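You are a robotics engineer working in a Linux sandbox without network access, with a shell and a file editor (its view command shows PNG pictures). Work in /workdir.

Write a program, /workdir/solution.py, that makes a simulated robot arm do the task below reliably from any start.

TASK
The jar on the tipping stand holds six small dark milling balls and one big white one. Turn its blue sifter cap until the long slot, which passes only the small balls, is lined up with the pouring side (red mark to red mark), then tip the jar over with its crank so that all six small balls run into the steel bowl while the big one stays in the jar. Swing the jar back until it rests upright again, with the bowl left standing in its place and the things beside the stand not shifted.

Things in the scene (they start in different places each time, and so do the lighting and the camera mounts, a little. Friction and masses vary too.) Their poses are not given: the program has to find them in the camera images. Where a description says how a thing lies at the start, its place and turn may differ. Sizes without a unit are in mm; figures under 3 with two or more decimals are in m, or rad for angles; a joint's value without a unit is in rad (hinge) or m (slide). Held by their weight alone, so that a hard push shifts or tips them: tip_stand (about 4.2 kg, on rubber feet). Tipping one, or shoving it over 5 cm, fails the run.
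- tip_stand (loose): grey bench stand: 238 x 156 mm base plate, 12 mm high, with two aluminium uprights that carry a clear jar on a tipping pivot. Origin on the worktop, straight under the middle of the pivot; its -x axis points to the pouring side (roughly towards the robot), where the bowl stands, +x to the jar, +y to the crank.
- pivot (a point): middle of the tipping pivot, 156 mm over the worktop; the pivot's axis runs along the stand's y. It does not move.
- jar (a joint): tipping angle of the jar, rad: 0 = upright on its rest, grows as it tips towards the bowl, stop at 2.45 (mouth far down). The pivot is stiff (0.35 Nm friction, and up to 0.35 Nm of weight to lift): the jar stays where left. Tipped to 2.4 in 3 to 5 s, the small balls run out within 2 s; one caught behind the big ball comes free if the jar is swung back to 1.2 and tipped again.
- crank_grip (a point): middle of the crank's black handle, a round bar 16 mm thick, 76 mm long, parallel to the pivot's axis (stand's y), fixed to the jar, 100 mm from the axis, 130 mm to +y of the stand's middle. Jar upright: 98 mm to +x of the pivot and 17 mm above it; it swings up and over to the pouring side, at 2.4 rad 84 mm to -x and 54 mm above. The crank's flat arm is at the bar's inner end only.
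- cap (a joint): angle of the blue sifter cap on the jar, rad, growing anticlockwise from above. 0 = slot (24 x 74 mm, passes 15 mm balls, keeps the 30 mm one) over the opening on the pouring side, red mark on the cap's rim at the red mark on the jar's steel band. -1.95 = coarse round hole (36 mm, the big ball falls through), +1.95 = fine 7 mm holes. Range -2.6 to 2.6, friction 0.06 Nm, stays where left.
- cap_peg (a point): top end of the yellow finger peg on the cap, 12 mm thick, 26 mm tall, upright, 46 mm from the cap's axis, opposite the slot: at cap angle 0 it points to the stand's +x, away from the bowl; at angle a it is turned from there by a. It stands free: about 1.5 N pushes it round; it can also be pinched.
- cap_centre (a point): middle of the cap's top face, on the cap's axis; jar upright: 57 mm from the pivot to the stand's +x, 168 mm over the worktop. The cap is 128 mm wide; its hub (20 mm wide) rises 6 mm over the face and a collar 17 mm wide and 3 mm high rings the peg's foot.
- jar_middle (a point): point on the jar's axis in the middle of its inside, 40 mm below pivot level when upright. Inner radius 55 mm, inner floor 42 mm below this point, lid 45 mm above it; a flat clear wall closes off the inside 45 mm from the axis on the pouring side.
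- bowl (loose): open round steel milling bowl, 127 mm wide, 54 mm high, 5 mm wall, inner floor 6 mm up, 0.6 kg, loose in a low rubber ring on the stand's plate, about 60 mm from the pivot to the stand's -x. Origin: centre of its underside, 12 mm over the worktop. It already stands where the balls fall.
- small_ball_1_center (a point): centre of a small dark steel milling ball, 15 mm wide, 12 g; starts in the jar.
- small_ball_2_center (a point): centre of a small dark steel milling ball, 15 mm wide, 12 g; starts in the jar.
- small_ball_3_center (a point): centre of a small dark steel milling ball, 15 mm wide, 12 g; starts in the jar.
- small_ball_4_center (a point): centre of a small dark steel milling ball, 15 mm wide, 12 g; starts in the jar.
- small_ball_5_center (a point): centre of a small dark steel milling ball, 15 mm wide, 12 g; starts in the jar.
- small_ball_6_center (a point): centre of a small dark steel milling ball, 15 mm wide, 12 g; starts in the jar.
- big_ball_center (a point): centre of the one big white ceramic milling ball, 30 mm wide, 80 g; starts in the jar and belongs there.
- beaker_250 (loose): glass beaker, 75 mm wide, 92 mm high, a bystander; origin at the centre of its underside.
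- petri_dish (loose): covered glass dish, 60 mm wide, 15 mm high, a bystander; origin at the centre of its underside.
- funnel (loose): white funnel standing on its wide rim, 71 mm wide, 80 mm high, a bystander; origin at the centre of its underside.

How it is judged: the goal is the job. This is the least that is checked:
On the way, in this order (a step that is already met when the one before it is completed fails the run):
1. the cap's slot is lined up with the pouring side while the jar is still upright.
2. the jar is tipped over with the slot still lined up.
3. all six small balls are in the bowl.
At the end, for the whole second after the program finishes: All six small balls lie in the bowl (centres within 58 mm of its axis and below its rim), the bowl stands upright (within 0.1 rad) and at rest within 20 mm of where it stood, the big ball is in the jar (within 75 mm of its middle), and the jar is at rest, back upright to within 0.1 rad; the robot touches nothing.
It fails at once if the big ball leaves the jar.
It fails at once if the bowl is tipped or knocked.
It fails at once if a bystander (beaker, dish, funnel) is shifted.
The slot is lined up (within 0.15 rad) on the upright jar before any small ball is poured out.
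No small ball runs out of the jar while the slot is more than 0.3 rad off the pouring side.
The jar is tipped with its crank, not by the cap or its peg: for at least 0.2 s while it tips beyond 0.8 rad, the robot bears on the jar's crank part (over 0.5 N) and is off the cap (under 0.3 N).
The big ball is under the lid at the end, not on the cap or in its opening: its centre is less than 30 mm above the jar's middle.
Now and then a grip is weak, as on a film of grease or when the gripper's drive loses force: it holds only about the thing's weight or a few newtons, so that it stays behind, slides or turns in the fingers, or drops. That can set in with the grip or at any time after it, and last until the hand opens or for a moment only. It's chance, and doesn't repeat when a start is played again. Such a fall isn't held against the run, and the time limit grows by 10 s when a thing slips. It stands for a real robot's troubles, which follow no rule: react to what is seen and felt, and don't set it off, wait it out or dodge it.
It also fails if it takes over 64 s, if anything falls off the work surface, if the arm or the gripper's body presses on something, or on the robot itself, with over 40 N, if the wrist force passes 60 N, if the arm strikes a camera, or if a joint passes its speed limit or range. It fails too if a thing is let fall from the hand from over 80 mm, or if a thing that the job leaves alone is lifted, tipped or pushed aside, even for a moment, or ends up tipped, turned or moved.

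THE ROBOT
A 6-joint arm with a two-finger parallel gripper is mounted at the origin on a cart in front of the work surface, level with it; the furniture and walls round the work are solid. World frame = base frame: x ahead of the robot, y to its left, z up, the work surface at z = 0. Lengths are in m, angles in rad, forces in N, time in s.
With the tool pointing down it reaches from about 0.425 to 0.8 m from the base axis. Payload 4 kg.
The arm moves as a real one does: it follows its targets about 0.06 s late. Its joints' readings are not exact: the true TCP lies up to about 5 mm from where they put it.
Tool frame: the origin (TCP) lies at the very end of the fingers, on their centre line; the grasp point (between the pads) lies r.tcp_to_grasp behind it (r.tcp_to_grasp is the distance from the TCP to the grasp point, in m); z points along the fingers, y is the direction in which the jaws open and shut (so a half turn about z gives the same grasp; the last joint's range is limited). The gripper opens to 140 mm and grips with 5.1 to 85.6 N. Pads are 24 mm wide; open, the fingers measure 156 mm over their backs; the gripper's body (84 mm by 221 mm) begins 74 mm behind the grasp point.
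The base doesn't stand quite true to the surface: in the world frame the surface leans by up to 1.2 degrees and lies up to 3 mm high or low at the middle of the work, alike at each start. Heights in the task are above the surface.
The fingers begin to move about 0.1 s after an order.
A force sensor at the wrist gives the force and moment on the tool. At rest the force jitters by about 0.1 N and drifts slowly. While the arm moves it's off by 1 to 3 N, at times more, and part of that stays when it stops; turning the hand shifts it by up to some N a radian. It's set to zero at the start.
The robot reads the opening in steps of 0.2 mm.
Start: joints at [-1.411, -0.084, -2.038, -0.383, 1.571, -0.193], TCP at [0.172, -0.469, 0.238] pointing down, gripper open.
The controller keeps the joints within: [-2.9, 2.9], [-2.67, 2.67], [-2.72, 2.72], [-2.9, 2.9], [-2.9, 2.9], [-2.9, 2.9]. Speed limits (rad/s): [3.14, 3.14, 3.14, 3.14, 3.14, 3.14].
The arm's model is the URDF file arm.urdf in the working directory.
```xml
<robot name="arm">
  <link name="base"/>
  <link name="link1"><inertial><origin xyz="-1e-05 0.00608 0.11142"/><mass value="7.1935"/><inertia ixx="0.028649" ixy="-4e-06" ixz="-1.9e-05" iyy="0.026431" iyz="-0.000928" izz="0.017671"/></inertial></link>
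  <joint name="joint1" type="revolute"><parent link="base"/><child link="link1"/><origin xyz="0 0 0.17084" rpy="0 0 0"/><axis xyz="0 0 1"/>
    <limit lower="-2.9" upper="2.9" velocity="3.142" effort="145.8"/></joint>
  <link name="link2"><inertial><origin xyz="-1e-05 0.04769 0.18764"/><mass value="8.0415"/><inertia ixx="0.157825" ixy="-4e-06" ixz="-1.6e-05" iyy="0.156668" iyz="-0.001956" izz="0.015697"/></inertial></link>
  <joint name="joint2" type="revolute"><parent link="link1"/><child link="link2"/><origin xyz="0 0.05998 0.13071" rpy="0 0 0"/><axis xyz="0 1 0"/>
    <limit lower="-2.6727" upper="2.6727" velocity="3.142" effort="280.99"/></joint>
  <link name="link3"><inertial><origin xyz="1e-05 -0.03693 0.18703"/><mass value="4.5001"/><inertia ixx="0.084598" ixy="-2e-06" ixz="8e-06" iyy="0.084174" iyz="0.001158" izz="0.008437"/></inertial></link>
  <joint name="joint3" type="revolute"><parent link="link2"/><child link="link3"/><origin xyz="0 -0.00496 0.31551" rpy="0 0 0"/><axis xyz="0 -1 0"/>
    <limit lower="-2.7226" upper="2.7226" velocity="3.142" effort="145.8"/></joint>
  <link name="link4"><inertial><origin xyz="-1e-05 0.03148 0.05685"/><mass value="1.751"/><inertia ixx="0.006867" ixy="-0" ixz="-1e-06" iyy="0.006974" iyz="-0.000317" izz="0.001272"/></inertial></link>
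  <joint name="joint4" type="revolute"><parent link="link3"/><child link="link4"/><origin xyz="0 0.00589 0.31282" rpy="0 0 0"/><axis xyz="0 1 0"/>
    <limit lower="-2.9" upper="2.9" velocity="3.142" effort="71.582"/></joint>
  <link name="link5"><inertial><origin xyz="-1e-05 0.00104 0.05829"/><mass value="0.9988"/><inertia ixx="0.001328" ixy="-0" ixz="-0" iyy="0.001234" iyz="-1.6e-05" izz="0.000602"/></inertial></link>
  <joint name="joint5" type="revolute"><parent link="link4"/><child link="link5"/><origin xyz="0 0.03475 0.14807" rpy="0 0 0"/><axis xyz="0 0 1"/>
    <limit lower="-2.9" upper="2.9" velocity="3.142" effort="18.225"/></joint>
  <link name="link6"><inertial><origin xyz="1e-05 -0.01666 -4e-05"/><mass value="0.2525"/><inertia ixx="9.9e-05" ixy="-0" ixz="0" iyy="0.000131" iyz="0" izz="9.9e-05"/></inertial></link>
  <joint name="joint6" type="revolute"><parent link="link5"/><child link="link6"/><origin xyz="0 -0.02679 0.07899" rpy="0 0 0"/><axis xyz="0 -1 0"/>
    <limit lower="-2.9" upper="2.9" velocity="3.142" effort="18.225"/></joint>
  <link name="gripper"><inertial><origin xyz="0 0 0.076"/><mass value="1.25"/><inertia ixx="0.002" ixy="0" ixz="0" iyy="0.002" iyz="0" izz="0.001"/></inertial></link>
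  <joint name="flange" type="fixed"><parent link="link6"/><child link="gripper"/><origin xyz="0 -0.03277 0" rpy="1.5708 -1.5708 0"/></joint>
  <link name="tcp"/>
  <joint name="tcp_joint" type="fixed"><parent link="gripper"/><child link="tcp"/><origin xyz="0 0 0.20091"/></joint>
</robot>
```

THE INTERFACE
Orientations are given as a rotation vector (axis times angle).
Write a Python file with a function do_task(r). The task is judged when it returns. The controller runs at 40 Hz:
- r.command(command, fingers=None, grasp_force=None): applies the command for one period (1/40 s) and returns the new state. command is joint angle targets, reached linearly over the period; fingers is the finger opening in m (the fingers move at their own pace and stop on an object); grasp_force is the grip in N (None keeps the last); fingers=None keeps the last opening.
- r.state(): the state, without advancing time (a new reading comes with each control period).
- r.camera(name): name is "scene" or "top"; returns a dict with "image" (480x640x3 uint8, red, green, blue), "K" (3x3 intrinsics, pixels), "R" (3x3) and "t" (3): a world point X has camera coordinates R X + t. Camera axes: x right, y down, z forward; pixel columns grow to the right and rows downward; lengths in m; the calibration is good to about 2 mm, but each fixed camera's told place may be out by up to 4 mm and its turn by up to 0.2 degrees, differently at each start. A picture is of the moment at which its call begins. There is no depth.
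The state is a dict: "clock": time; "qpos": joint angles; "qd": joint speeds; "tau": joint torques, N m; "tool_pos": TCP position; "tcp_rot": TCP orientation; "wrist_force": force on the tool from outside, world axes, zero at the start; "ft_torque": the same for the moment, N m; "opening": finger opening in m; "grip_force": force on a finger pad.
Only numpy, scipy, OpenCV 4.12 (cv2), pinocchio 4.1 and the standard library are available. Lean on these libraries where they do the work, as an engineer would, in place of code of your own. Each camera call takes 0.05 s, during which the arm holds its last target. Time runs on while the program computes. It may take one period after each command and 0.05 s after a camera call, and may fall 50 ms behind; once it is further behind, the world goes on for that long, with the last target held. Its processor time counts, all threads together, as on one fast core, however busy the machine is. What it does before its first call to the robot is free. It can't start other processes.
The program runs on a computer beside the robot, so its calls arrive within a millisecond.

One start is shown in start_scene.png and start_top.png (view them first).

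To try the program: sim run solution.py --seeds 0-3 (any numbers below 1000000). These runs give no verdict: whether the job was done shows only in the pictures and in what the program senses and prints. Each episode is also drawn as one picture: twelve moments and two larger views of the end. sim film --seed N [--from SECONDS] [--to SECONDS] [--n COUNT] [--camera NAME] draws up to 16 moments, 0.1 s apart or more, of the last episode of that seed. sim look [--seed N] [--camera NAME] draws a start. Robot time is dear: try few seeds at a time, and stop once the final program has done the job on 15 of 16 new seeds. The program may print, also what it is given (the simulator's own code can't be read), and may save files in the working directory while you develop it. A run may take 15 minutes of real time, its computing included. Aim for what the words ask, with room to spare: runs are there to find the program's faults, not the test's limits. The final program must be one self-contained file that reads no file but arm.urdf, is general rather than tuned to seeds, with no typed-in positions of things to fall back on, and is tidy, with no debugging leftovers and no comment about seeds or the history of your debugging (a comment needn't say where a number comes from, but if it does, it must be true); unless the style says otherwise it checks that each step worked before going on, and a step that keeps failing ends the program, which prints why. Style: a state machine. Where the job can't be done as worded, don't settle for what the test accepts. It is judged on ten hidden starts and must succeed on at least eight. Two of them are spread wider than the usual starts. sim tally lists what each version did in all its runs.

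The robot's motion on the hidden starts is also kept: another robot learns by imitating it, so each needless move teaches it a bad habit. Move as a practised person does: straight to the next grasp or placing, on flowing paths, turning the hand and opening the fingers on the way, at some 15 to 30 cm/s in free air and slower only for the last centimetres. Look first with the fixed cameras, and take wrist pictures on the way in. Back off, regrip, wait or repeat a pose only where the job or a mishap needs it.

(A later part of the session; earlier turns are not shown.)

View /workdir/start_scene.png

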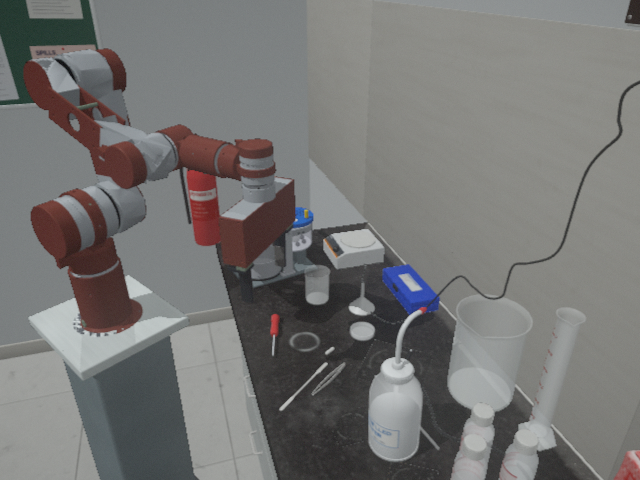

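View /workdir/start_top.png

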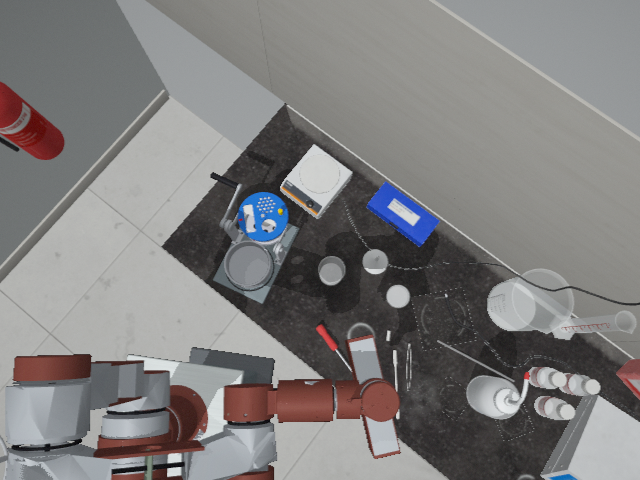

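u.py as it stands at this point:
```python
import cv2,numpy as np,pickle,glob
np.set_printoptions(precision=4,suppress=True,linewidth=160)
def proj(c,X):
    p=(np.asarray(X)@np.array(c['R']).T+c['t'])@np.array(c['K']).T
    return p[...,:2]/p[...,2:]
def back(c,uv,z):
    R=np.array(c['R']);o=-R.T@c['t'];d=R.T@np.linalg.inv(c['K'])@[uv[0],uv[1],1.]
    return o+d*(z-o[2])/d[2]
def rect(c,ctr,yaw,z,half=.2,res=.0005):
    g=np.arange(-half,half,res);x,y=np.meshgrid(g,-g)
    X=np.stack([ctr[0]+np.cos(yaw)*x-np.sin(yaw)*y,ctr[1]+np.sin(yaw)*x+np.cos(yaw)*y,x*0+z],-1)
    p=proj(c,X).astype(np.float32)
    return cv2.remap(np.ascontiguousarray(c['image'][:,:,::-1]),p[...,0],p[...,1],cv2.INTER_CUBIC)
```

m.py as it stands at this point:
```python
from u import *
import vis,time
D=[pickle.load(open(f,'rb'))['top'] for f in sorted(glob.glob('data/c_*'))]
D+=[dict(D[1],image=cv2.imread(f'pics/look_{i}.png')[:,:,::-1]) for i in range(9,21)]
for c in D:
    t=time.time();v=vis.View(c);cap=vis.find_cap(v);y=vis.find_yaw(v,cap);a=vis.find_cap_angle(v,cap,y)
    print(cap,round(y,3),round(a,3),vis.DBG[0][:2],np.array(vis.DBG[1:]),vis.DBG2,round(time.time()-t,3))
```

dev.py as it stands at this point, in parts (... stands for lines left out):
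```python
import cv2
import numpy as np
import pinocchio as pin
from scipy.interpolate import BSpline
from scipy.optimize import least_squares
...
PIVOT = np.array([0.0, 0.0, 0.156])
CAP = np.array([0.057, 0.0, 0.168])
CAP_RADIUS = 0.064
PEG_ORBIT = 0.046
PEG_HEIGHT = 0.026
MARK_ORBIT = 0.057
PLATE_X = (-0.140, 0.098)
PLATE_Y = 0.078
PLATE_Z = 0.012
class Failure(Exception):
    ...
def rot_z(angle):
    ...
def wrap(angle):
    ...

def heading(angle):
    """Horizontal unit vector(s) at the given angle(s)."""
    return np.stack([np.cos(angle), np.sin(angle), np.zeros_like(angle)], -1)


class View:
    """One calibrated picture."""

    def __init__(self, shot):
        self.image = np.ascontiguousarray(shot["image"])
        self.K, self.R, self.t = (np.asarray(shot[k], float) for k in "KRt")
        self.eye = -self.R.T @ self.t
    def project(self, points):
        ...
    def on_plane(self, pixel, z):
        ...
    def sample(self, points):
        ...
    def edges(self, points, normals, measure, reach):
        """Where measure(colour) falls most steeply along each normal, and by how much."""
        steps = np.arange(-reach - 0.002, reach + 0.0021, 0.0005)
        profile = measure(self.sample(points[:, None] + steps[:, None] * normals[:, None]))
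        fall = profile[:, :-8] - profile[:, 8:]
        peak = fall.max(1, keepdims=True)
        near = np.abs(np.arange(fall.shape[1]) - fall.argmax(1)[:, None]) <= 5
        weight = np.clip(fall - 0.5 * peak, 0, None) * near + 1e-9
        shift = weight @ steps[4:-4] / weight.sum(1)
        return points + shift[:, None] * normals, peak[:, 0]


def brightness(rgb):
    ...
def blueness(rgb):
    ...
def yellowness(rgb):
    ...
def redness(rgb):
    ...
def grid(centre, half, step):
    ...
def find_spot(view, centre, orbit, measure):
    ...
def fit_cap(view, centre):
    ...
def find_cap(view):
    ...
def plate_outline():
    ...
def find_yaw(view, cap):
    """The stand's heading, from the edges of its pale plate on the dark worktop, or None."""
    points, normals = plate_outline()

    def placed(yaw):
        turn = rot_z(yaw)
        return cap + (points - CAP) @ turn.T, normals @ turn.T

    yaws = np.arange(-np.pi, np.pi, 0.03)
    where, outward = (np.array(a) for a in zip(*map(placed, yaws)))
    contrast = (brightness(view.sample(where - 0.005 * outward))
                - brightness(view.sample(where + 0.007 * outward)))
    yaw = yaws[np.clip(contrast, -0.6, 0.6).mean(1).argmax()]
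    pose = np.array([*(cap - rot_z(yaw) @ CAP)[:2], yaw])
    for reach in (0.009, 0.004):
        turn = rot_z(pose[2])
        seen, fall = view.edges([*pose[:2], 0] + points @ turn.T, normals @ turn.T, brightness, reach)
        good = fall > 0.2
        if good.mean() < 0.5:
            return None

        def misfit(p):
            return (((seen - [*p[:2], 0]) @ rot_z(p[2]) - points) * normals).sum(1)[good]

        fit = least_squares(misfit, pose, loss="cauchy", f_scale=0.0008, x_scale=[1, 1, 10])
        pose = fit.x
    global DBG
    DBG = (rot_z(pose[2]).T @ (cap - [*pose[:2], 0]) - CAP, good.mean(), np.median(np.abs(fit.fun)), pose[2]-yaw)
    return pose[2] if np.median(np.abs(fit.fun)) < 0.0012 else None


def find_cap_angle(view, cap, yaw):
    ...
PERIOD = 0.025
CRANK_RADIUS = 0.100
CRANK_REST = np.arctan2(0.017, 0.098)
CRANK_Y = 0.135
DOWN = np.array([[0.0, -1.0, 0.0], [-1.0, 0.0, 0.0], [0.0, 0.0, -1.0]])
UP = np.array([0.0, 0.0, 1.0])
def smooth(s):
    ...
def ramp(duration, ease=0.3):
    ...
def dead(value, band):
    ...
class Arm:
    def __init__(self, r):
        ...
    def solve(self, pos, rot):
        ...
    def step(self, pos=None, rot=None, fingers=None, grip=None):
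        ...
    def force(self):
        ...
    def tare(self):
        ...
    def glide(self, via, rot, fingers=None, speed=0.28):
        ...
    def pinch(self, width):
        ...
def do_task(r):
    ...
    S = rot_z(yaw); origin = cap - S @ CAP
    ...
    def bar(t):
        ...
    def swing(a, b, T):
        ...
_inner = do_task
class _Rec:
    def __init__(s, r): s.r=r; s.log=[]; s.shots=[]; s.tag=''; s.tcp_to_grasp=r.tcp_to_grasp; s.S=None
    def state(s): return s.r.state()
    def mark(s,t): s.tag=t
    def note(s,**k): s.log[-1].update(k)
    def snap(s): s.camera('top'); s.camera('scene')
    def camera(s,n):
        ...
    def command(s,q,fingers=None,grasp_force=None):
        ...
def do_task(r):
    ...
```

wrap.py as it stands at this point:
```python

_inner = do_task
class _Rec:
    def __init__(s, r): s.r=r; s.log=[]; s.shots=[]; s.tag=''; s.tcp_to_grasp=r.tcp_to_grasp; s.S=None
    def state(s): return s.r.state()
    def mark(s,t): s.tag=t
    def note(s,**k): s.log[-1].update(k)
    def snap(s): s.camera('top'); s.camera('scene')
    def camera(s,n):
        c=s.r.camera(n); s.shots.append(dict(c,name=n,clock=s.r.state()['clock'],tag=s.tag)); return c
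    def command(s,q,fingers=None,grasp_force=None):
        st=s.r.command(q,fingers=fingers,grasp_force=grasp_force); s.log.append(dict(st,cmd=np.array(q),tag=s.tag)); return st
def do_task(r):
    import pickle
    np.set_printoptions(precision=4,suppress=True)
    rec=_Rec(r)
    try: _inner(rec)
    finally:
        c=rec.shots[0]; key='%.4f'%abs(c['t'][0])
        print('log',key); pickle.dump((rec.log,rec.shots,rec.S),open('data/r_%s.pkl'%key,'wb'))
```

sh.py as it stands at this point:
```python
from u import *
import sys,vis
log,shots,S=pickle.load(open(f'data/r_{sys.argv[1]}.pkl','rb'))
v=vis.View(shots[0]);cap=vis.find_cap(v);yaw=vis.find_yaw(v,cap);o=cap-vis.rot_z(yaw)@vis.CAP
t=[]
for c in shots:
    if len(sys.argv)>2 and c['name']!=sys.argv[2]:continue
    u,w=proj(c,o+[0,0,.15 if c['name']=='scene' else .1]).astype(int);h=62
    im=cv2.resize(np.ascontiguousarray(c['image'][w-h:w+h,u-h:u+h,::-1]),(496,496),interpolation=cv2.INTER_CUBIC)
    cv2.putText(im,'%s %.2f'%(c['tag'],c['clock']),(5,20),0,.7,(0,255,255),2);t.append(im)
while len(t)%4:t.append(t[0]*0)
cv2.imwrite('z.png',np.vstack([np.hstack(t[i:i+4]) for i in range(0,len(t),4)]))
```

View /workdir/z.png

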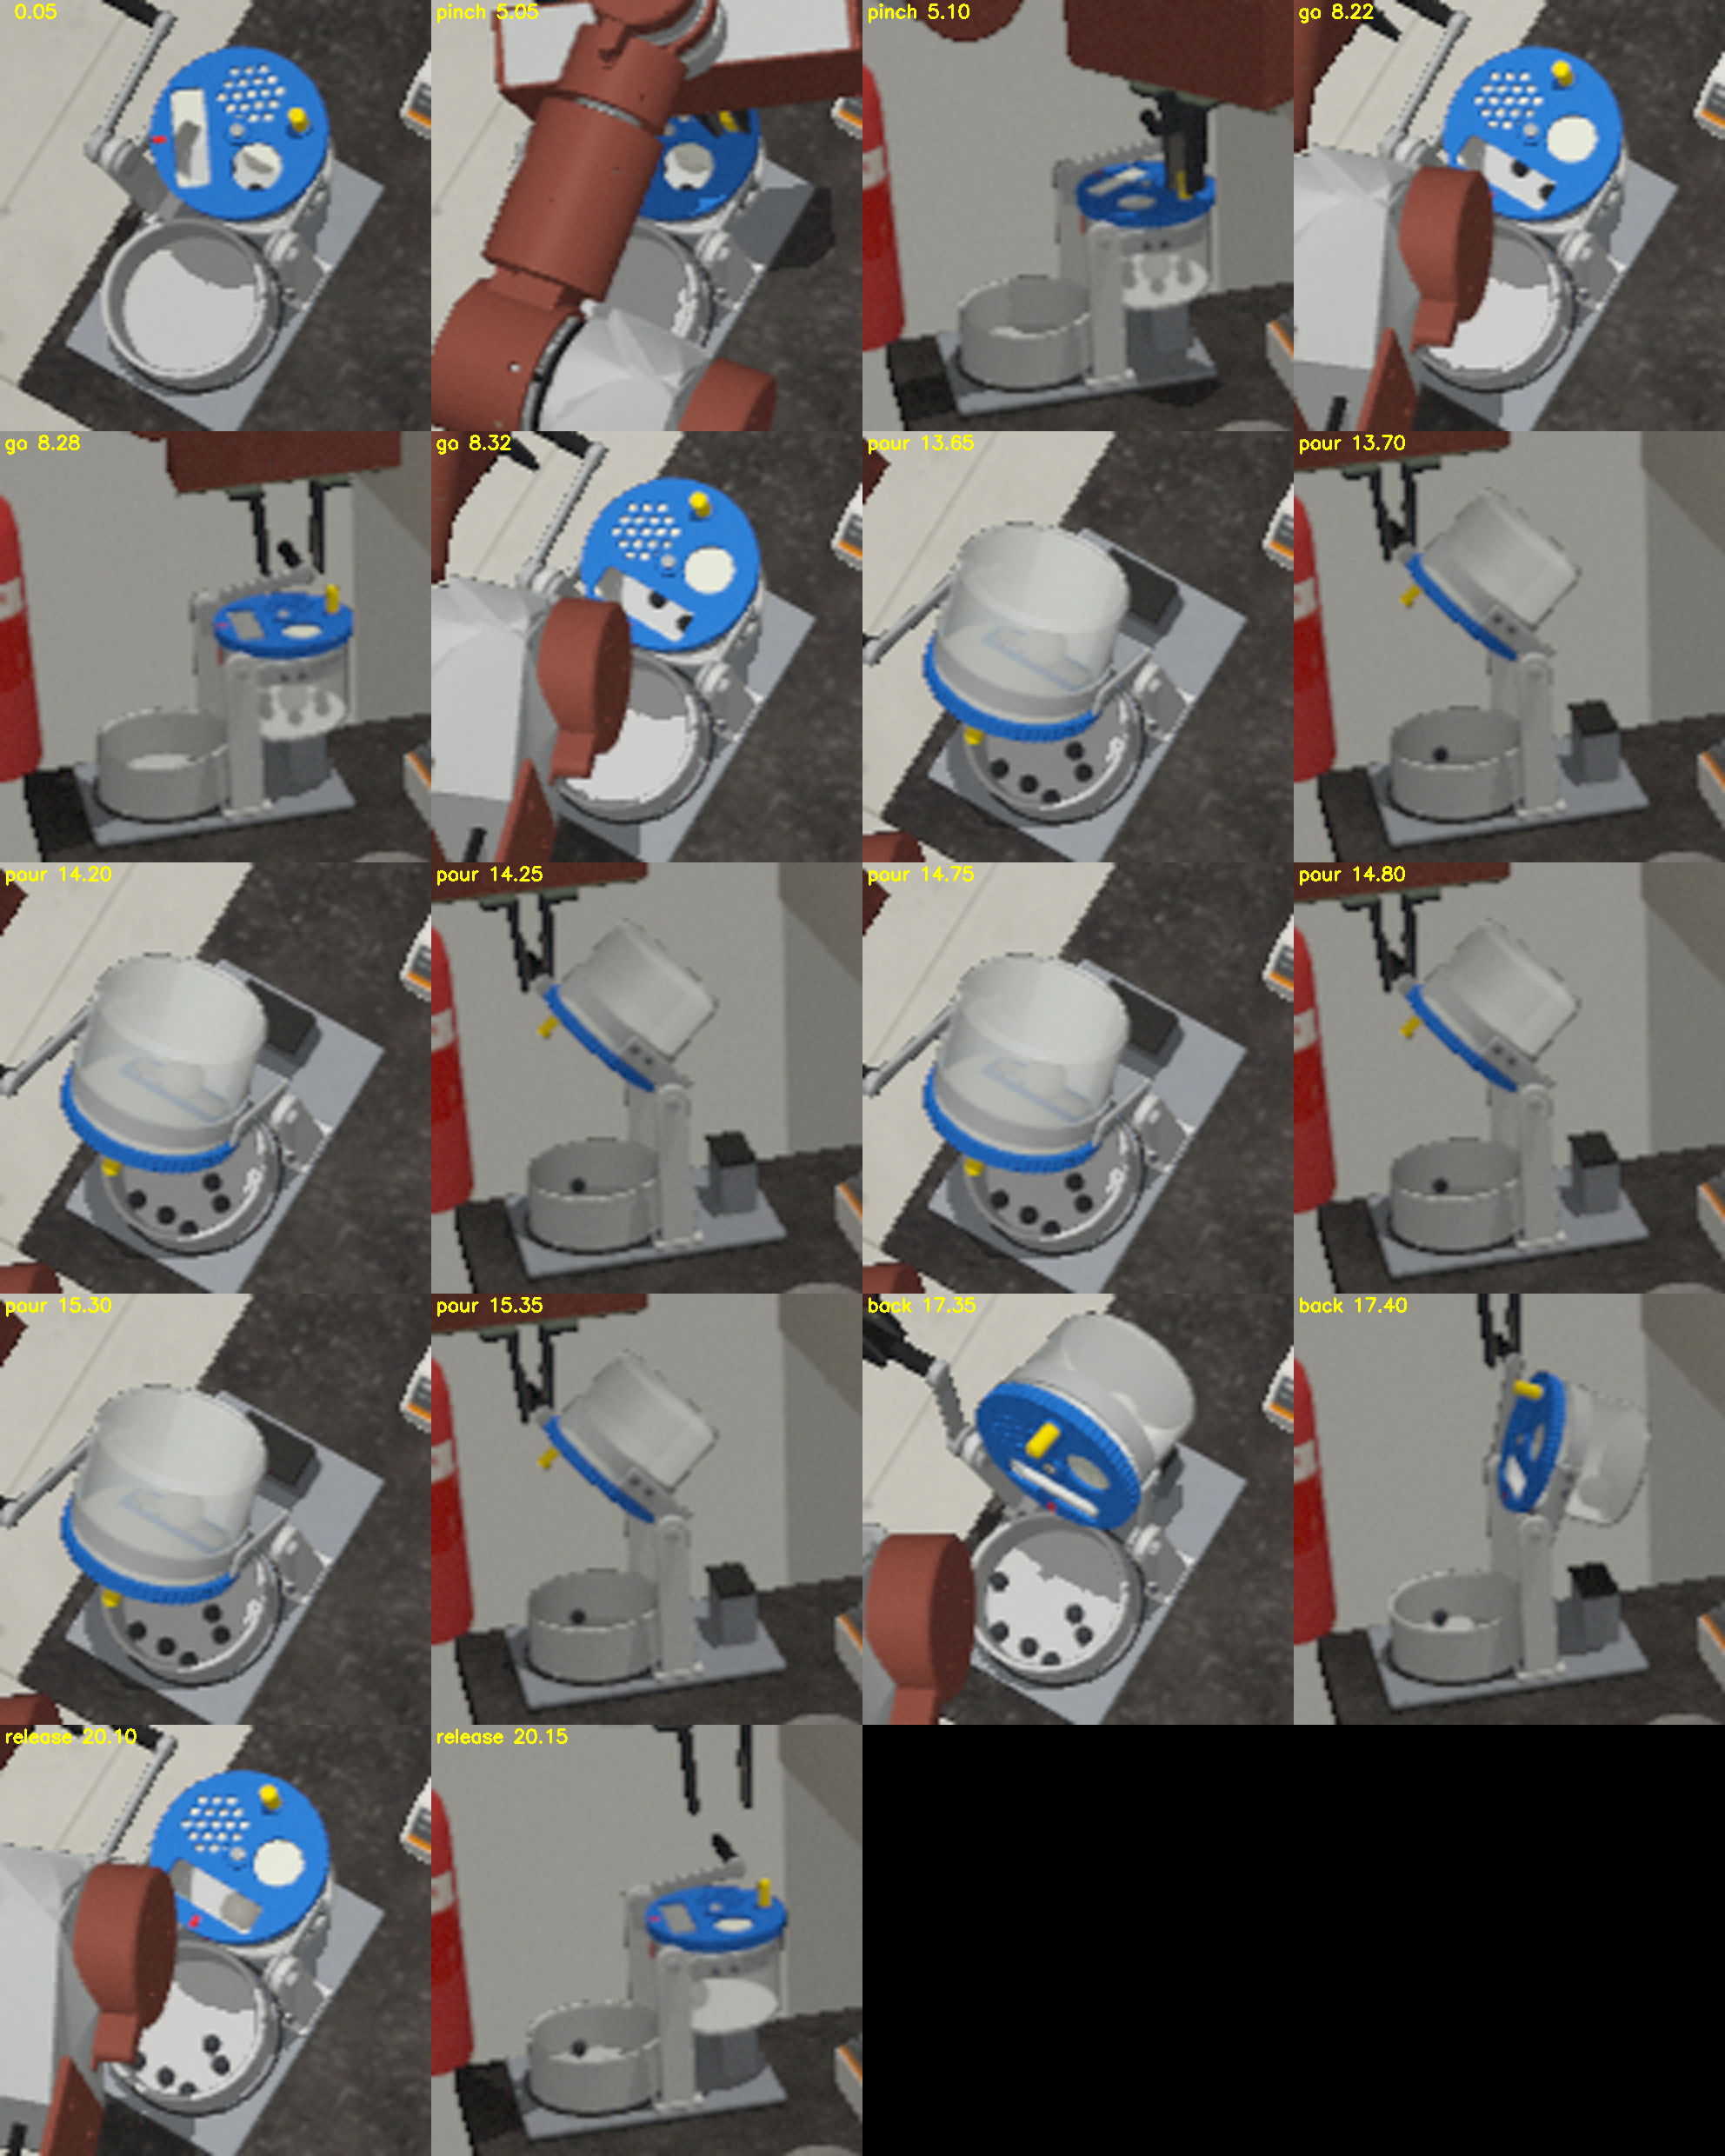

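```bash
cd /workdir; cat > solution.py <<'E'
"""Sift the small milling balls out of the jar on the tipping stand.

The top camera finds the stand and its cap. The hand, always pointing down, pinches the
peg and turns with the cap, hops over to the crank, tips the jar and swings it back.
Wherever the hand holds something, it yields across the thing's path to the wrist force,
which takes up the errors of the cameras and of the arm.
"""
from collections import Counter

import cv2
import numpy as np
import pinocchio as pin
from scipy.optimize import least_squares

# The stand, in its own frame (m, rad).
PIVOT = np.array([0.0, 0.0, 0.156])
CAP = np.array([0.057, 0.0, 0.168])
CAP_RADIUS = 0.064
MARK_ORBIT = 0.057
PEG_ORBIT = 0.046
PEG_HEIGHT = 0.026
PEG_WIDTH = 0.012
CRANK_RADIUS = 0.100
CRANK_REST = np.arctan2(0.017, 0.098)
BAR_WIDTH = 0.016
PLATE_X = (-0.140, 0.098)
PLATE_Y = 0.078
PLATE_Z = 0.012
BOWL_X = -0.060
BOWL_INNER_RADIUS = 0.0585
BOWL_FLOOR_Z = 0.018
BOWL_RIM_Z = 0.066
BALL_RADIUS = 0.0075
BALLS = 6

# How the job is done.
PERIOD = 0.025
TRAVEL_SPEED = 0.30
OPEN = 0.046
TIPS_OVER_CAP = 0.010       # height of the fingertips over the cap while they hold the peg
BAR_DEPTH = 0.018           # how far the fingertips reach past the middle of the crank's bar
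BAR_Y = 0.135               # where along the bar it is held
TOUCH_GRIP, PEG_GRIP, BAR_GRIP = 6.0, 20.0, 25.0
CAP_TOLERANCE = 0.08
UPRIGHT_TOLERANCE = 0.06
POUR_ANGLE = 2.40
COUNT_ANGLE = 1.35          # on the way back the bowl comes into view here
SHAKE_ANGLE = 1.10          # swinging back this far frees a caught ball
MAX_TRIES = 4
MAX_POURS = 3
LAST_POUR_START = 48.0      # s; a later pour would not end in time

UP = np.array([0.0, 0.0, 1.0])
HAND_DOWN = np.array([[0.0, -1.0, 0.0], [-1.0, 0.0, 0.0], [0.0, 0.0, -1.0]])  # jaws along x


class Failure(Exception):
    """The job cannot go on; the message says why."""


class Mishap(Exception):
    """The hand lost its hold or met something; the step can be tried again."""


# ---------------------------------------------------------------- geometry

def rot_z(angle):
    return pin.rpy.rpyToMatrix(0.0, 0.0, float(angle))


def wrap(angle):
    return (angle + np.pi) % (2 * np.pi) - np.pi


def heading(angle):
    """Horizontal unit vector(s) at the given angle(s)."""
    return np.stack([np.cos(angle), np.sin(angle), np.zeros_like(angle)], -1)


def grid(centre, half, axes=np.eye(3)[:2], step=0.001):
    """A square grid of world points in the plane of two axes."""
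    ticks = np.arange(-half, half + step / 2, step)
    return centre + np.stack(np.meshgrid(ticks, ticks), -1) @ axes


def ease(t, duration, ramp=0.5):
    """Progress from 0 to 1 at time t; the speed rises and falls over `ramp` of the duration."""
    def run_up(x):
        x = np.clip(x, 0.0, None)
        rising = min(x, ramp)
        return rising / 2 - ramp / (2 * np.pi) * np.sin(np.pi * rising / ramp) + x - rising

    x = np.clip(t / duration, 0.0, 1.0)
    return (run_up(x) - run_up(x - 1 + ramp)) / (1 - ramp)


def times(duration):
    return np.arange(1, np.ceil(duration / PERIOD) + 1) * PERIOD


class Stand:
    """The stand's pose as the top camera sees it."""

    def __init__(self, cap, yaw):
        self.cap, self.yaw = cap, yaw
        self.rot = rot_z(yaw)
        self.x, self.y = self.rot[:, 0], self.rot[:, 1]

    def world(self, point):
        return self.cap + self.rot @ (point - CAP)

    def spoke(self, jar_angle):
        """Unit vector from the pivot's axis to the crank's bar."""
        return self.x * np.cos(jar_angle + CRANK_REST) + UP * np.sin(jar_angle + CRANK_REST)

    def bar(self, jar_angle):
        return self.world(PIVOT) + BAR_Y * self.y + CRANK_RADIUS * self.spoke(jar_angle)


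# ---------------------------------------------------------------- vision

class View:
    """One calibrated picture."""

    def __init__(self, shot):
        self.image = np.ascontiguousarray(shot["image"])
        self.K, self.R, self.t = (np.asarray(shot[key], float) for key in "KRt")
        self.eye = -self.R.T @ self.t

    def on_plane(self, pixel, z):
        ray = self.R.T @ np.linalg.solve(self.K, [pixel[0], pixel[1], 1.0])
        return self.eye + ray * (z - self.eye[2]) / ray[2]

    def sample(self, points):
        """The colours seen at a 2-d array of world points."""
        p = (points @ self.R.T + self.t) @ self.K.T
        pixels = (p[..., :2] / p[..., 2:]).astype(np.float32)
        return cv2.remap(self.image, pixels, None, cv2.INTER_LINEAR).astype(np.float32)

    def edges(self, points, normals, measure, reach):
        """Where measure(colour) falls most steeply along each normal, and by how much."""
        steps = np.arange(-reach - 0.002, reach + 0.0021, 0.0005)
        profile = measure(self.sample(points[:, None] + steps[:, None] * normals[:, None]))
        fall = profile[:, :-8] - profile[:, 8:]
        peak = fall.max(1, keepdims=True)
        near = np.abs(np.arange(fall.shape[1]) - fall.argmax(1)[:, None]) <= 5
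        weight = np.clip(fall - 0.5 * peak, 0, None) * near + 1e-9
        shift = weight @ steps[4:-4] / weight.sum(1)
        return points + shift[:, None] * normals, peak[:, 0]

    def spot(self, centre, orbit, measure, axes=np.eye(3)[:2], slack=0.014):
        """The middle of a coloured spot that lies about `orbit` from `centre`, or None."""
        points = grid(centre, orbit + slack, axes, orbit / 50)
        on_ring = np.abs(np.linalg.norm(points - centre, axis=-1) - orbit) < slack
        value = np.maximum(measure(self.sample(points)), 0) * on_ring
        best = np.unravel_index(cv2.GaussianBlur(value, (0, 0), 2).argmax(), value.shape)
        weight = value * (np.linalg.norm(points - points[best], axis=-1) < 1.2 * slack)
        if weight.max() < 20:
            return None
        weight = np.clip(weight - 0.2 * weight.max(), 0, 0.4 * weight.max())
        return np.tensordot(weight, points, 2) / weight.sum()


def brightness(rgb):
    return np.log(rgb.mean(-1) + 20)


def blueness(rgb):
    return rgb[..., 2] - rgb[..., 0]


def yellowness(rgb):
    red, green, blue = np.moveaxis(rgb, -1, 0)
    return np.minimum(red, green) - blue - 1.5 * np.abs(red - green)


def redness(rgb):
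    return rgb[..., 0] - np.maximum(rgb[..., 1], rgb[..., 2])


def fit_cap(view, centre):
    """The upright cap's centre from its blue rim, or None if the rim is not the cap's."""
    normals = heading(np.linspace(0, 2 * np.pi, 90, endpoint=False))
    for reach in (0.008, 0.004):
        rim, fall = view.edges(centre + CAP_RADIUS * normals, normals, blueness, reach)
        rim = rim[fall > 25, :2]
        if len(rim) < 45:
            return None
        fit = least_squares(lambda c: np.linalg.norm(rim - c[:2], axis=1) - c[2],
                            [*centre[:2], CAP_RADIUS], loss="soft_l1", f_scale=0.0005)
        centre = np.array([*fit.x[:2], centre[2]])
    if abs(fit.x[2] - CAP_RADIUS) > 0.004 or np.median(np.abs(fit.fun)) > 0.001:
        return None
    return np.array([*centre[:2], CAP[2]])


def find_cap(view):
    """The centre of the round blue thing of the cap's size, or None."""
    mask = cv2.inRange(cv2.cvtColor(view.image, cv2.COLOR_RGB2HSV), (95, 90, 50), (114, 255, 255))
    for contour in cv2.findContours(mask, cv2.RETR_EXTERNAL, cv2.CHAIN_APPROX_SIMPLE)[0]:
        pixel, radius = cv2.minEnclosingCircle(contour)
        centre = view.on_plane(pixel, CAP[2] - 0.003)  # the outline takes in the cap's side
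        size = radius * (view.R @ centre + view.t)[2] / view.K[0, 0]
        if 0.8 < size / CAP_RADIUS < 1.25:
            centre = fit_cap(view, centre)
            if centre is not None:
                return centre
    return None


def plate_outline():
    """Points on those edges of the plate that show from above, and their outward normals."""
    (near, far), y = PLATE_X, PLATE_Y
    sides = [((near, 0.004 - y), (near, y - 0.004), 30, (-1, 0)),
             ((near + 0.004, -y), (far - 0.004, -y), 46, (0, -1)),
             ((near + 0.004, y), (near + 0.045, y), 9, (0, 1)),
             ((far, 0.004 - y), (far, 0.018 - y), 4, (1, 0))]
    points = np.vstack([np.linspace((*a, PLATE_Z), (*b, PLATE_Z), n) for a, b, n, _ in sides])
    normals = np.vstack([np.tile((*normal, 0.0), (n, 1)) for _, _, n, normal in sides])
    return points, normals


def find_yaw(view, cap):
    """The stand's heading, from the edges of its pale plate on the dark worktop, or None."""
    points, normals = plate_outline()
    yaws = np.arange(-np.pi, np.pi, 0.03)
    turns = np.array([rot_z(yaw).T for yaw in yaws])
    where, outward = cap + (points - CAP) @ turns, normals @ turns
    contrast = (brightness(view.sample(where - 0.005 * outward))
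                - brightness(view.sample(where + 0.007 * outward)))
    yaw = yaws[np.clip(contrast, -0.6, 0.6).mean(1).argmax()]
    pose = np.array([*(cap - rot_z(yaw) @ CAP)[:2], yaw])
    for reach in (0.009, 0.004):
        turn = rot_z(pose[2]).T
        seen, fall = view.edges([*pose[:2], 0] + points @ turn, normals @ turn, brightness, reach)
        good = fall > 0.2
        if good.mean() < 0.5:
            return None

        def misfit(p):
            return (((seen - [*p[:2], 0]) @ rot_z(p[2]) - points) * normals).sum(1)[good]

        fit = least_squares(misfit, pose, loss="cauchy", f_scale=0.0008, x_scale=[1, 1, 10])
        pose = fit.x
    return pose[2] if np.median(np.abs(fit.fun)) < 0.0012 else None


def find_stand(view):
    cap = find_cap(view)
    yaw = None if cap is None else find_yaw(view, cap)
    return None if yaw is None else Stand(cap, yaw)


def find_cap_angle(top, stand):
    """The upright cap's angle, from its peg and, if that shows, its red mark; or None."""
    peg = top.spot(stand.cap + 0.6 * PEG_HEIGHT * UP, PEG_ORBIT, yellowness)
    if peg is None:
        return None
    line = (peg - stand.cap) * [1, 1, 0]
    mark = top.spot(stand.cap, MARK_ORBIT, redness)
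    if mark is not None and np.linalg.norm(mark - stand.cap + line * MARK_ORBIT / PEG_ORBIT) < 0.004:
        line = peg - mark
    return wrap(np.arctan2(line[1], line[0]) - stand.yaw)


PEG_FROM_PIVOT = CAP - PIVOT + [PEG_ORBIT, 0.0, PEG_HEIGHT / 2]  # jar upright, slot lined up


def find_peg_from_side(scene, stand, pivot):
    """The middle of the lined-up cap's peg, in the plane in which it swings, or None."""
    return scene.spot(pivot, np.linalg.norm(PEG_FROM_PIVOT), yellowness,
                      np.array([stand.x, UP]), slack=0.020)


def count_balls(top, stand):
    """How many dark balls show in the bowl."""
    centre = stand.world([BOWL_X, 0.0, BOWL_FLOOR_Z + BALL_RADIUS])
    points = grid(centre, BOWL_INNER_RADIUS + 0.002)
    from_axis = np.linalg.norm(points - centre, axis=-1)
    at_rim = points + (top.eye - points) * (BOWL_RIM_Z - centre[2]) / (top.eye[2] - centre[2])
    in_sight = np.linalg.norm((at_rim - centre)[..., :2], axis=-1) < BOWL_INNER_RADIUS + 0.001
    rgb = top.sample(points)
    grey = rgb.mean(-1)
    steel = np.percentile(grey[in_sight], 25)
    dark = in_sight & (grey < 0.62 * steel) & (np.ptp(rgb, axis=-1) < 0.2 * steel)
    dark = dark.astype(np.float32)
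    ball_pixels = round(BALL_RADIUS * 1000)
    disc = (np.linalg.norm(grid(np.zeros(3), 0.008), axis=-1) < BALL_RADIUS).astype(np.float32)
    allowed = from_axis < BOWL_INNER_RADIUS - BALL_RADIUS + 0.003
    for count in range(BALLS + 1):
        cover = cv2.filter2D(dark, -1, disc / disc.sum(), borderType=cv2.BORDER_CONSTANT) * allowed
        _, best, _, where = cv2.minMaxLoc(cover)
        if best < 0.18:  # the bowl's near wall can hide most of a ball
            break
        cv2.circle(dark, where, ball_pixels + 1, 0.0, -1)
    return count


# ---------------------------------------------------------------- arm

class Arm:
    """Moves the downward-pointing hand by its TCP position and its yaw."""

    def __init__(self, r):
        self.r = r
        self.model = pin.buildModelFromUrdf("arm.urdf")
        self.data = self.model.createData()
        self.tcp = self.model.getFrameId("tcp")
        self.state = r.state()
        self.q = np.array(self.state["qpos"], float)
        pose = self.forward(self.q)
        self.pos = pose.translation.copy()
        self.yaw = np.arctan2(-pose.rotation[1, 1], -pose.rotation[0, 1])
        self.lean = pin.log3(pose.rotation @ (rot_z(self.yaw) @ HAND_DOWN).T)
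        self.force_zero = np.zeros(3)

    @property
    def force(self):
        return np.asarray(self.state["wrist_force"]) - self.force_zero

    def forward(self, q):
        pin.framesForwardKinematics(self.model, self.data, q)
        return self.data.oMf[self.tcp]

    def inverse(self, pos, rot):
        q = self.q.copy()
        for _ in range(20):
            pose = self.forward(q)
            error = np.r_[pos - pose.translation, pin.log3(rot @ pose.rotation.T)]
            if np.linalg.norm(error) < 1e-5:
                if np.all(np.abs(q) < self.model.upperPositionLimit - 0.02) \
                        and np.all(np.abs(q - self.q) < 0.9 * self.model.velocityLimit * PERIOD):
                    return q
                break
            jacobian = pin.computeFrameJacobian(self.model, self.data, q, self.tcp,
                                                pin.LOCAL_WORLD_ALIGNED)
            q += np.linalg.lstsq(jacobian, error, rcond=None)[0]
        raise Failure(f"the arm cannot follow the path at {np.round(pos, 3)}")

    def step(self, pos=None, yaw=None, fingers=None, grip=None):
        """One control period; what is left out stays as it is."""
        pos = self.pos if pos is None else pos
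        yaw = self.yaw if yaw is None else yaw
        self.lean = 0.93 * self.lean
        self.q = self.inverse(pos, pin.exp3(self.lean) @ rot_z(yaw) @ HAND_DOWN)
        self.pos, self.yaw = pos, yaw
        self.state = self.r.command(self.q, fingers=fingers, grasp_force=grip)

    def hold(self, duration, **hand):
        for _ in times(duration):
            self.step(**hand)

    def give(self, direction, dead_band, gain=0.002):
        """This period's move along `direction`, yielding to the force beyond the dead band."""
        push = self.force @ direction
        excess = push - np.clip(push, -dead_band, dead_band)
        return direction * np.clip(gain * excess, -0.02, 0.02) * PERIOD

    def grasp_yaw(self, pos, jaws, turn=0.0):
        """The nearest hand yaw with the jaws along `jaws` that leaves the last joint room to turn."""
        swivel = wrap(np.arctan2(pos[1], pos[0]) - np.arctan2(self.pos[1], self.pos[0]))

        def cost(yaw):
            last_joint = self.q[5] + swivel - (yaw - self.yaw)
            beyond = max(abs(last_joint), abs(last_joint - turn), 2.6) - 2.6
            return abs(last_joint - self.q[5]) + 100 * beyond

        nearest = self.yaw + wrap(2 * (jaws - self.yaw)) / 2
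        return min((nearest - np.pi, nearest, nearest + np.pi), key=cost)

    def hop(self, goal, yaw, height):
        """Rise to `height`, cross over and come down on `goal`, in one blended move."""
        start, start_yaw = self.pos, self.yaw
        height = max(height, start[2], goal[2])
        rise, drop = height - start[2], height - goal[2]
        across = (goal - start) * [1, 1, 0]
        distance = np.linalg.norm(across)
        rise_time, drop_time = 0.45 + 5 * rise, 0.55 + 7 * drop
        cross_time = max(distance / TRAVEL_SPEED + 0.6, abs(yaw - start_yaw) / 1.2 + 0.5)
        cross_ramp = min(0.6 / cross_time, 0.5)
        cross_start = min(8 * rise, 0.5 * rise_time)
        drop_start = cross_start + cross_time - 0.5 * drop_time
        end = max(rise_time, cross_start + cross_time, drop_start + drop_time if drop > 0 else 0)
        self.force_zero = np.array(self.state["wrist_force"])
        for t in times(end):
            crossed = ease(t - cross_start, cross_time, cross_ramp)
            lift = rise * ease(t, rise_time) - drop * ease(t - drop_start, drop_time)
            self.step(start + crossed * across + lift * UP,
                      start_yaw + crossed * (yaw - start_yaw), OPEN)
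            if t > drop_start and self.force[2] > 9.0:
                raise Mishap("the fingers came down on something")

    def pinch(self, width, grip):
        """Close gently on a round thing, centre the hand on it by feel, then grip."""
        jaws = heading(self.yaw)
        self.hold(0.1, fingers=0.0, grip=TOUCH_GRIP)
        self.force_zero = np.array(self.state["wrist_force"])
        settled = 0
        for _ in times(1.6):
            self.step(self.pos + self.give(jaws, 0.5))
            if self.state["opening"] < 0.6 * width:
                break
            closed = self.state["opening"] < width + 0.002
            settled = settled + 1 if closed and abs(self.force @ jaws) < 2.5 else 0
            if settled == 3:
                self.step(grip=grip)
                return
        raise Mishap("the fingers did not close on it")

    def check_hold(self, width):
        if not width - 0.004 < self.state["opening"] < width + 0.006:
            raise Mishap("it slipped in the fingers")
        if np.linalg.norm(self.force) > 25.0:
            raise Mishap("it jammed")

    def release(self):
        """Open until the fingers are free; they finish opening during the next move."""
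        held = self.state["opening"]
        for _ in times(0.5):
            self.step(fingers=OPEN)
            if self.state["opening"] > min(held + 0.006, OPEN - 0.002):
                break

    def lift(self, height):
        """Let go and draw the hand straight up."""
        self.release()
        start, duration = self.pos, 0.45 + 5 * height
        for t in times(duration):
            self.step(start + height * ease(t, duration) * UP)


# ---------------------------------------------------------------- the job

class Job:
    """The state machine: each state is a method that returns the next state, or None."""

    def __init__(self, r):
        self.r = r
        self.arm = Arm(r)
        self.stand = None
        self.cap_angle = None
        self.jar_angle = 0.0
        self.jar_speed = 0.0
        self.shift = np.zeros(3)        # where the arm feels the stand, less where it was seen
        self.bar_shift = np.zeros(3)    # the same for the crank's bar while it is held
        self.side_pivot = None          # the pivot as the scene camera sees it
        self.pours = 0
        self.balls_seen = 0
        self.pouring_over = False
        self.tries = Counter()

    def run(self):
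        recovery = {self.take_peg: self.find_peg_again, self.turn_cap: self.find_peg_again,
                    self.reach_crank: self.find_peg_again, self.take_crank: self.find_crank_again,
                    self.tip: self.find_crank_again, self.pour: self.find_crank_again,
                    self.swing_back: self.find_crank_again, self.set_upright: self.find_crank_again,
                    self.return_to_crank: self.find_crank_again}
        state = self.survey
        while state is not None:
            try:
                state = state()
            except Mishap as mishap:
                self.retry(state.__name__, str(mishap))
                state = recovery[state]

    def retry(self, step, reason):
        self.tries[step] += 1
        if self.tries[step] >= MAX_TRIES:
            raise Failure(f"{step} keeps failing: {reason}")
        print(f"{step}: {reason}; trying again")

    def see(self, camera, what, find):
        """The result of find(view), from up to three pictures."""
        for _ in range(3):
            found = find(View(self.r.camera(camera)))
            if found is not None:
                return found
        raise Failure(f"the {camera} camera does not show {what}")

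    def see_cap_angle(self):
        return self.see("top", "the cap's peg", lambda top: find_cap_angle(top, self.stand))

    def see_peg_from_side(self, pivot):
        return self.see("scene", "the cap's peg",
                        lambda scene: find_peg_from_side(scene, self.stand, pivot))

    def see_jar_angle(self):
        peg = self.see_peg_from_side(self.side_pivot) - self.side_pivot
        return wrap(np.arctan2(peg[2], peg @ self.stand.x)
                    - np.arctan2(PEG_FROM_PIVOT[2], PEG_FROM_PIVOT[0]))

    def bar_grasp(self, jar_angle):
        return self.stand.bar(jar_angle) + self.shift - BAR_DEPTH * UP

    def hop_to_crank(self, above=0.0):
        goal = self.bar_grasp(self.jar_angle)
        self.arm.hop(goal + above * UP, self.arm.grasp_yaw(goal, self.stand.yaw), goal[2] + 0.055)

    def swing(self, goal, top_speed, end_speed=0.0):
        """Carry the crank to the jar angle `goal`, yielding its resistance each period."""
        arm, stand = self.arm, self.stand
        way = np.sign(goal - self.jar_angle)
        acceleration = 1.8
        while (left := way * (goal - self.jar_angle)) > 1e-4:
            wanted = way * min(top_speed, np.sqrt(end_speed ** 2 + 1.6 * acceleration * left))
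            self.jar_speed += np.clip(wanted - self.jar_speed,
                                      -acceleration * PERIOD, acceleration * PERIOD)
            self.jar_angle += way * min(way * self.jar_speed * PERIOD, left)
            self.bar_shift += arm.give(stand.spoke(self.jar_angle), 3.5) + arm.give(stand.y, 1.5)
            self.bar_shift[2] *= 0.985  # keeps the turning bar from rolling out of the pads
            arm.step(self.bar_grasp(self.jar_angle) + self.bar_shift)
            arm.check_hold(BAR_WIDTH)
            yield -way * arm.force @ stand.spoke(self.jar_angle + np.pi / 2)

    def swing_to(self, goal, top_speed, end_speed=0.0):
        for _ in self.swing(goal, top_speed, end_speed):
            pass

    # The states.

    def survey(self):
        def find(top):
            self.stand = find_stand(top)
            return self.stand and find_cap_angle(top, self.stand)

        self.cap_angle = self.see("top", "the stand with its cap and peg", find)
        return self.take_peg if abs(self.cap_angle) > CAP_TOLERANCE else self.reach_crank

    def take_peg(self):
        """Pinch the peg with the jaws along the cap's radius, so that closing does not turn it."""
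        radial = self.stand.yaw + self.cap_angle
        goal = self.stand.cap + self.shift + PEG_ORBIT * heading(radial) + TIPS_OVER_CAP * UP
        self.arm.hop(goal, self.arm.grasp_yaw(goal, radial, -self.cap_angle), goal[2] + 0.045)
        self.arm.pinch(PEG_WIDTH, PEG_GRIP)
        return self.turn_cap

    def turn_cap(self):
        """Turn hand and cap as one, feeling out the cap's axis on the way."""
        arm, stand = self.arm, self.stand
        start, start_yaw = self.cap_angle, arm.yaw
        axis = arm.pos - PEG_ORBIT * heading(stand.yaw + start)
        duration = 0.6 + abs(start) / 1.1
        for t in times(duration + 0.15):
            turned = -start * ease(t, duration, min(0.5 / duration, 0.5))
            radial = heading(stand.yaw + start + turned)
            axis = axis + arm.give(radial, 0.7) + arm.give(UP, 2.0)
            arm.step(axis + PEG_ORBIT * radial, start_yaw + turned)
            arm.check_hold(PEG_WIDTH)
        self.shift = (axis - stand.cap) @ stand.x * stand.x
        arm.release()
        return self.reach_crank

    def reach_crank(self):
        """Hop over to the crank, which also clears the view of the cap, and check the slot."""
        self.hop_to_crank()
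        self.cap_angle = self.see_cap_angle()
        if abs(self.cap_angle) > CAP_TOLERANCE:
            self.retry("turn_cap", f"the slot is {self.cap_angle:.2f} rad off")
            return self.take_peg
        upright_peg = self.see_peg_from_side(self.stand.world(PIVOT))
        self.side_pivot = upright_peg - self.stand.rot @ PEG_FROM_PIVOT
        return self.take_crank

    def take_crank(self):
        self.arm.pinch(BAR_WIDTH, BAR_GRIP)
        self.bar_shift = self.arm.pos - self.bar_grasp(self.jar_angle)
        self.jar_speed = 0.0
        return self.set_upright if self.pouring_over else self.tip

    def tip(self):
        if self.jar_angle < POUR_ANGLE:
            for resistance in self.swing(POUR_ANGLE, 0.75):
                if self.jar_angle > POUR_ANGLE - 0.2 and resistance > 12.0:
                    break  # the jar is at its stop
        self.jar_speed = 0.0
        return self.pour

    def pour(self):
        """Check that the mouth is down and let the last balls run out."""
        self.arm.hold(0.2)
        if self.see_jar_angle() < POUR_ANGLE - 0.2:
            raise Mishap("the jar stayed behind")
        self.arm.hold(1.5 if self.pours else 0.5)
        self.pours += 1
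        return self.swing_back

    def swing_back(self):
        """Count the balls in passing; if one is missing, turn round and tip again."""
        self.swing_to(COUNT_ANGLE, 1.1, 0.8)
        self.balls_seen = count_balls(View(self.r.camera("top")), self.stand)
        if self.balls_seen < BALLS and self.pours < MAX_POURS \
                and self.arm.state["clock"] < LAST_POUR_START:
            print(f"only {self.balls_seen} balls show in the bowl; tipping again")
            self.swing_to(SHAKE_ANGLE, 1.1)
            return self.tip
        self.pouring_over = True
        return self.set_upright

    def set_upright(self):
        """Swing on, slowly at the end, until the jar is felt to meet its rest."""
        if self.jar_angle > 0.2:
            self.swing_to(0.2, 1.1, 0.25)
        felt = []
        for resistance in self.swing(-0.15, 0.25, 0.25):
            felt.append(resistance)
            if len(felt) > 4 and resistance > max(min(felt[3:]), 0.0) + 4.0:
                break
        self.arm.lift(0.055)
        return self.check_result

    def check_result(self):
        self.jar_angle = self.see_jar_angle()
        if self.jar_angle > UPRIGHT_TOLERANCE:
            self.retry("set_upright", f"the jar still leans {self.jar_angle:.2f} rad")
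            return self.return_to_crank
        if self.balls_seen < BALLS:
            self.balls_seen = count_balls(View(self.r.camera("top")), self.stand)
        if self.balls_seen < BALLS:
            raise Failure(f"after {self.pours} pours only {self.balls_seen} balls show in the bowl")
        print("done: six balls are in the bowl and the jar is upright")
        return None

    # The states after a mishap.

    def find_peg_again(self):
        """Let go and move aside, so that the top camera shows where the cap was left."""
        self.arm.lift(0.03)
        self.hop_to_crank(above=0.055)
        self.cap_angle = self.see_cap_angle()
        return self.take_peg if abs(self.cap_angle) > CAP_TOLERANCE else self.reach_crank

    def find_crank_again(self):
        """Let go and look where the jar was left."""
        self.arm.lift(0.03)
        self.jar_angle = max(self.see_jar_angle(), 0.0)
        return self.return_to_crank

    def return_to_crank(self):
        self.hop_to_crank()
        return self.take_crank


def do_task(r):
    job = Job(r)
    try:
        job.run()
    except Failure as failure:
        print(f"stopped: {failure}")
        job.arm.release()
E
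cat > wrap.py <<'E'

import pickle, sys
class _Rec:
    def __init__(s, r): s.r=r; s.log=[]; s.shots=[]; s.tcp_to_grasp=r.tcp_to_grasp; s.job=None; s.tag=''
    def state(s): return s.r.state()
    def camera(s,n):
        c=s.r.camera(n); s.shots.append(dict(c,name=n,clock=s.r.state()['clock'],tag=s.tag)); return c
    def command(s,q,fingers=None,grasp_force=None):
        st=s.r.command(q,fingers=fingers,grasp_force=grasp_force); j=s.job
        s.log.append(dict(st,cmd=np.array(q),tag=s.tag,t=j.jar_angle,off=j.stand.rot.T@j.bar_shift)); return st
def do_task(r):
    np.set_printoptions(precision=4,suppress=True)
    rec=_Rec(r); job=Job(rec); rec.job=job
    def tagged(name):
        f=getattr(job,name)
        def g():
            rec.tag=name; out=f()
            if name=='survey': print('cap',job.stand.cap,'yaw %.2f a0 %.2f'%(job.stand.yaw,job.cap_angle))
            if name=='reach_crank': print('a1 %.3f'%job.cap_angle,'shift',job.stand.rot.T@job.shift,'side',job.side_pivot is not None and job.stand.rot.T@(job.side_pivot-job.stand.world(PIVOT)))
            if name=='pour': rec.camera('top')
            return out
        g.__name__=name; setattr(job,name,g)
    for n in 'survey take_peg turn_cap reach_crank take_crank tip pour swing_back set_upright check_result find_peg_again find_crank_again return_to_crank'.split(): tagged(n)
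    sj=job.see_jar_angle
    def sja():
        a=sj(); print('jar seen %.3f plan %.3f'%(a,job.jar_angle)); return a
    job.see_jar_angle=sja
    #HOOK
    try: job.run()
    except Failure as f: print('stopped',f)
    finally:
        rec.tag='end'; rec.camera('top'); rec.camera('scene')
        key='%.4f'%abs(rec.shots[0]['t'][0]); pk={}
        for l in rec.log: pk[l['tag']]=max(pk.get(l['tag'],0),round(float(np.linalg.norm(l['wrist_force'])),1))
        print('log',key,pk); pickle.dump((rec.log,rec.shots,job.stand.rot),open('data/r_%s.pkl'%key,'wb'))
E
sed -i 's/^import sys,vis/import sys,solution as vis/' sh.py
cat > m.py <<'E'
from u import *
import solution as s,time
log,shots,S=pickle.load(open('data/r_0.3204.pkl','rb'))
st=s.find_stand(s.View(shots[0]))
for c in shots:
    t=time.time();v=s.View(c)
    if c['name']=='top':print(c['tag'],s.count_balls(v,st),s.find_cap_angle(v,st),time.time()-t)
    else:
        p=s.find_peg_from_side(v,st,st.world(s.PIVOT));print('   ',p is not None and st.rot.T@(p-st.world(s.PIVOT)),time.time()-t)
print([round(s.ease(t,1,.3),3) for t in np.linspace(0,1,11)])
E
python3 m.py; cat solution.py wrap.py > dev.py;  sim run dev.py --seeds 0,2,3
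```

```text
 0 -0.9388606248815399 0.023100852966308594
pinch 1 -0.9674195738844724 0.02218174934387207
    [0.096  0.     0.0136] 0.002993345260620117
go 0 -0.01105727972056636 0.01688218116760254
    [ 0.109  -0.      0.0313] 0.002727031707763672
go 0 -0.009926504758384525 0.0172421932220459
pour 5 None 0.04211831092834473
    [-0.0869  0.      0.0588] 0.002467632293701172
pour 5 None 0.04170966148376465
    [-0.087  -0.      0.0587] 0.002902507781982422
pour 5 None 0.041625022888183594
    [-0.0869 -0.      0.0589] 0.0032396316528320312
pour 5 None 0.04140424728393555
    [-0.0868  0.      0.0588] 0.0024716854095458984
back 6 2.4762281342860284 0.05067014694213867
    [0.0215 0.     0.1101] 0.002347707748413086
release 1 -0.035260911872634804 0.022153377532958984
    [ 0.1099 -0.      0.0309] 0.0026426315307617188
[np.float64(0.0), np.float64(0.012), np.float64(0.084), np.float64(0.214), np.float64(0.357), np.float64(0.5), np.float64(0.643), np.float64(0.786), np.float64(0.916), np.float64(0.988), np.float64(1.0)]
seed 0: ran (18.42 s)
  peaks (forces smoothed over 0.04 s; joint_speed as a share of its limit): {'wrist_N': 16.19, 'joint_speed': 0.31}
  printed:
    cap [ 0.5766 -0.1621  0.168 ] yaw -0.41 a0 -1.41
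    a1 -0.039 shift [-0.0071  0.      0.    ] side [-0.0002 -0.      0.0058]
    jar seen 2.433 plan 2.400
    jar seen 0.000 plan -0.106
    done: six balls are in the bowl and the jar is upright
    log 0.3080 {'take_peg': 13.3, 'turn_cap': 6.5, 'reach_crank': 3.9, 'take_crank': 11.6, 'tip': 11.1, 'pour': 8.0, 'swing_back': 15.6, 'set_upright': 18.0}
seed 2: ran (18.87 s)
  peaks (forces smoothed over 0.04 s; joint_speed as a share of its limit): {'wrist_N': 15.27, 'joint_speed': 0.34}
  printed:
    cap [ 0.4631 -0.3145  0.168 ] yaw -0.81 a0 -2.24
    a1 -0.048 shift [-0.0057 -0.      0.    ] side [-0.006   0.      0.0017]
    jar seen 2.455 plan 2.400
    jar seen 0.001 plan -0.088
    done: six balls are in the bowl and the jar is upright
    log 0.3066 {'take_peg': 14.3, 'turn_cap': 4.7, 'reach_crank': 2.6, 'take_crank': 5.5, 'tip': 12.3, 'pour': 7.3, 'swing_back': 12.2, 'set_upright': 16.7}
seed 3: ran (17.92 s)
  peaks (forces smoothed over 0.04 s; joint_speed as a share of its limit): {'wrist_N': 18.62, 'joint_speed': 0.3}
  printed:
    cap [ 0.4805 -0.2735  0.168 ] yaw -0.58 a0 -1.33
    a1 -0.031 shift [-0.0057  0.      0.    ] side [-0.0035  0.      0.0057]
    jar seen 2.438 plan 2.400
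    jar seen -0.001 plan -0.088
    done: six balls are in the bowl and the jar is upright
    log 0.3136 {'take_peg': 13.1, 'turn_cap': 4.3, 'reach_crank': 2.7, 'take_crank': 1.1, 'tip': 12.3, 'pour': 7.3, 'swing_back': 15.4, 'set_upright': 20.4}
seed 0 drawn, picture: /workdir/pics/film_8_0.png
seed 2 drawn, picture: /workdir/pics/film_8_2.png
seed 3 drawn, picture: /workdir/pics/film_8_3.png
3 run
```

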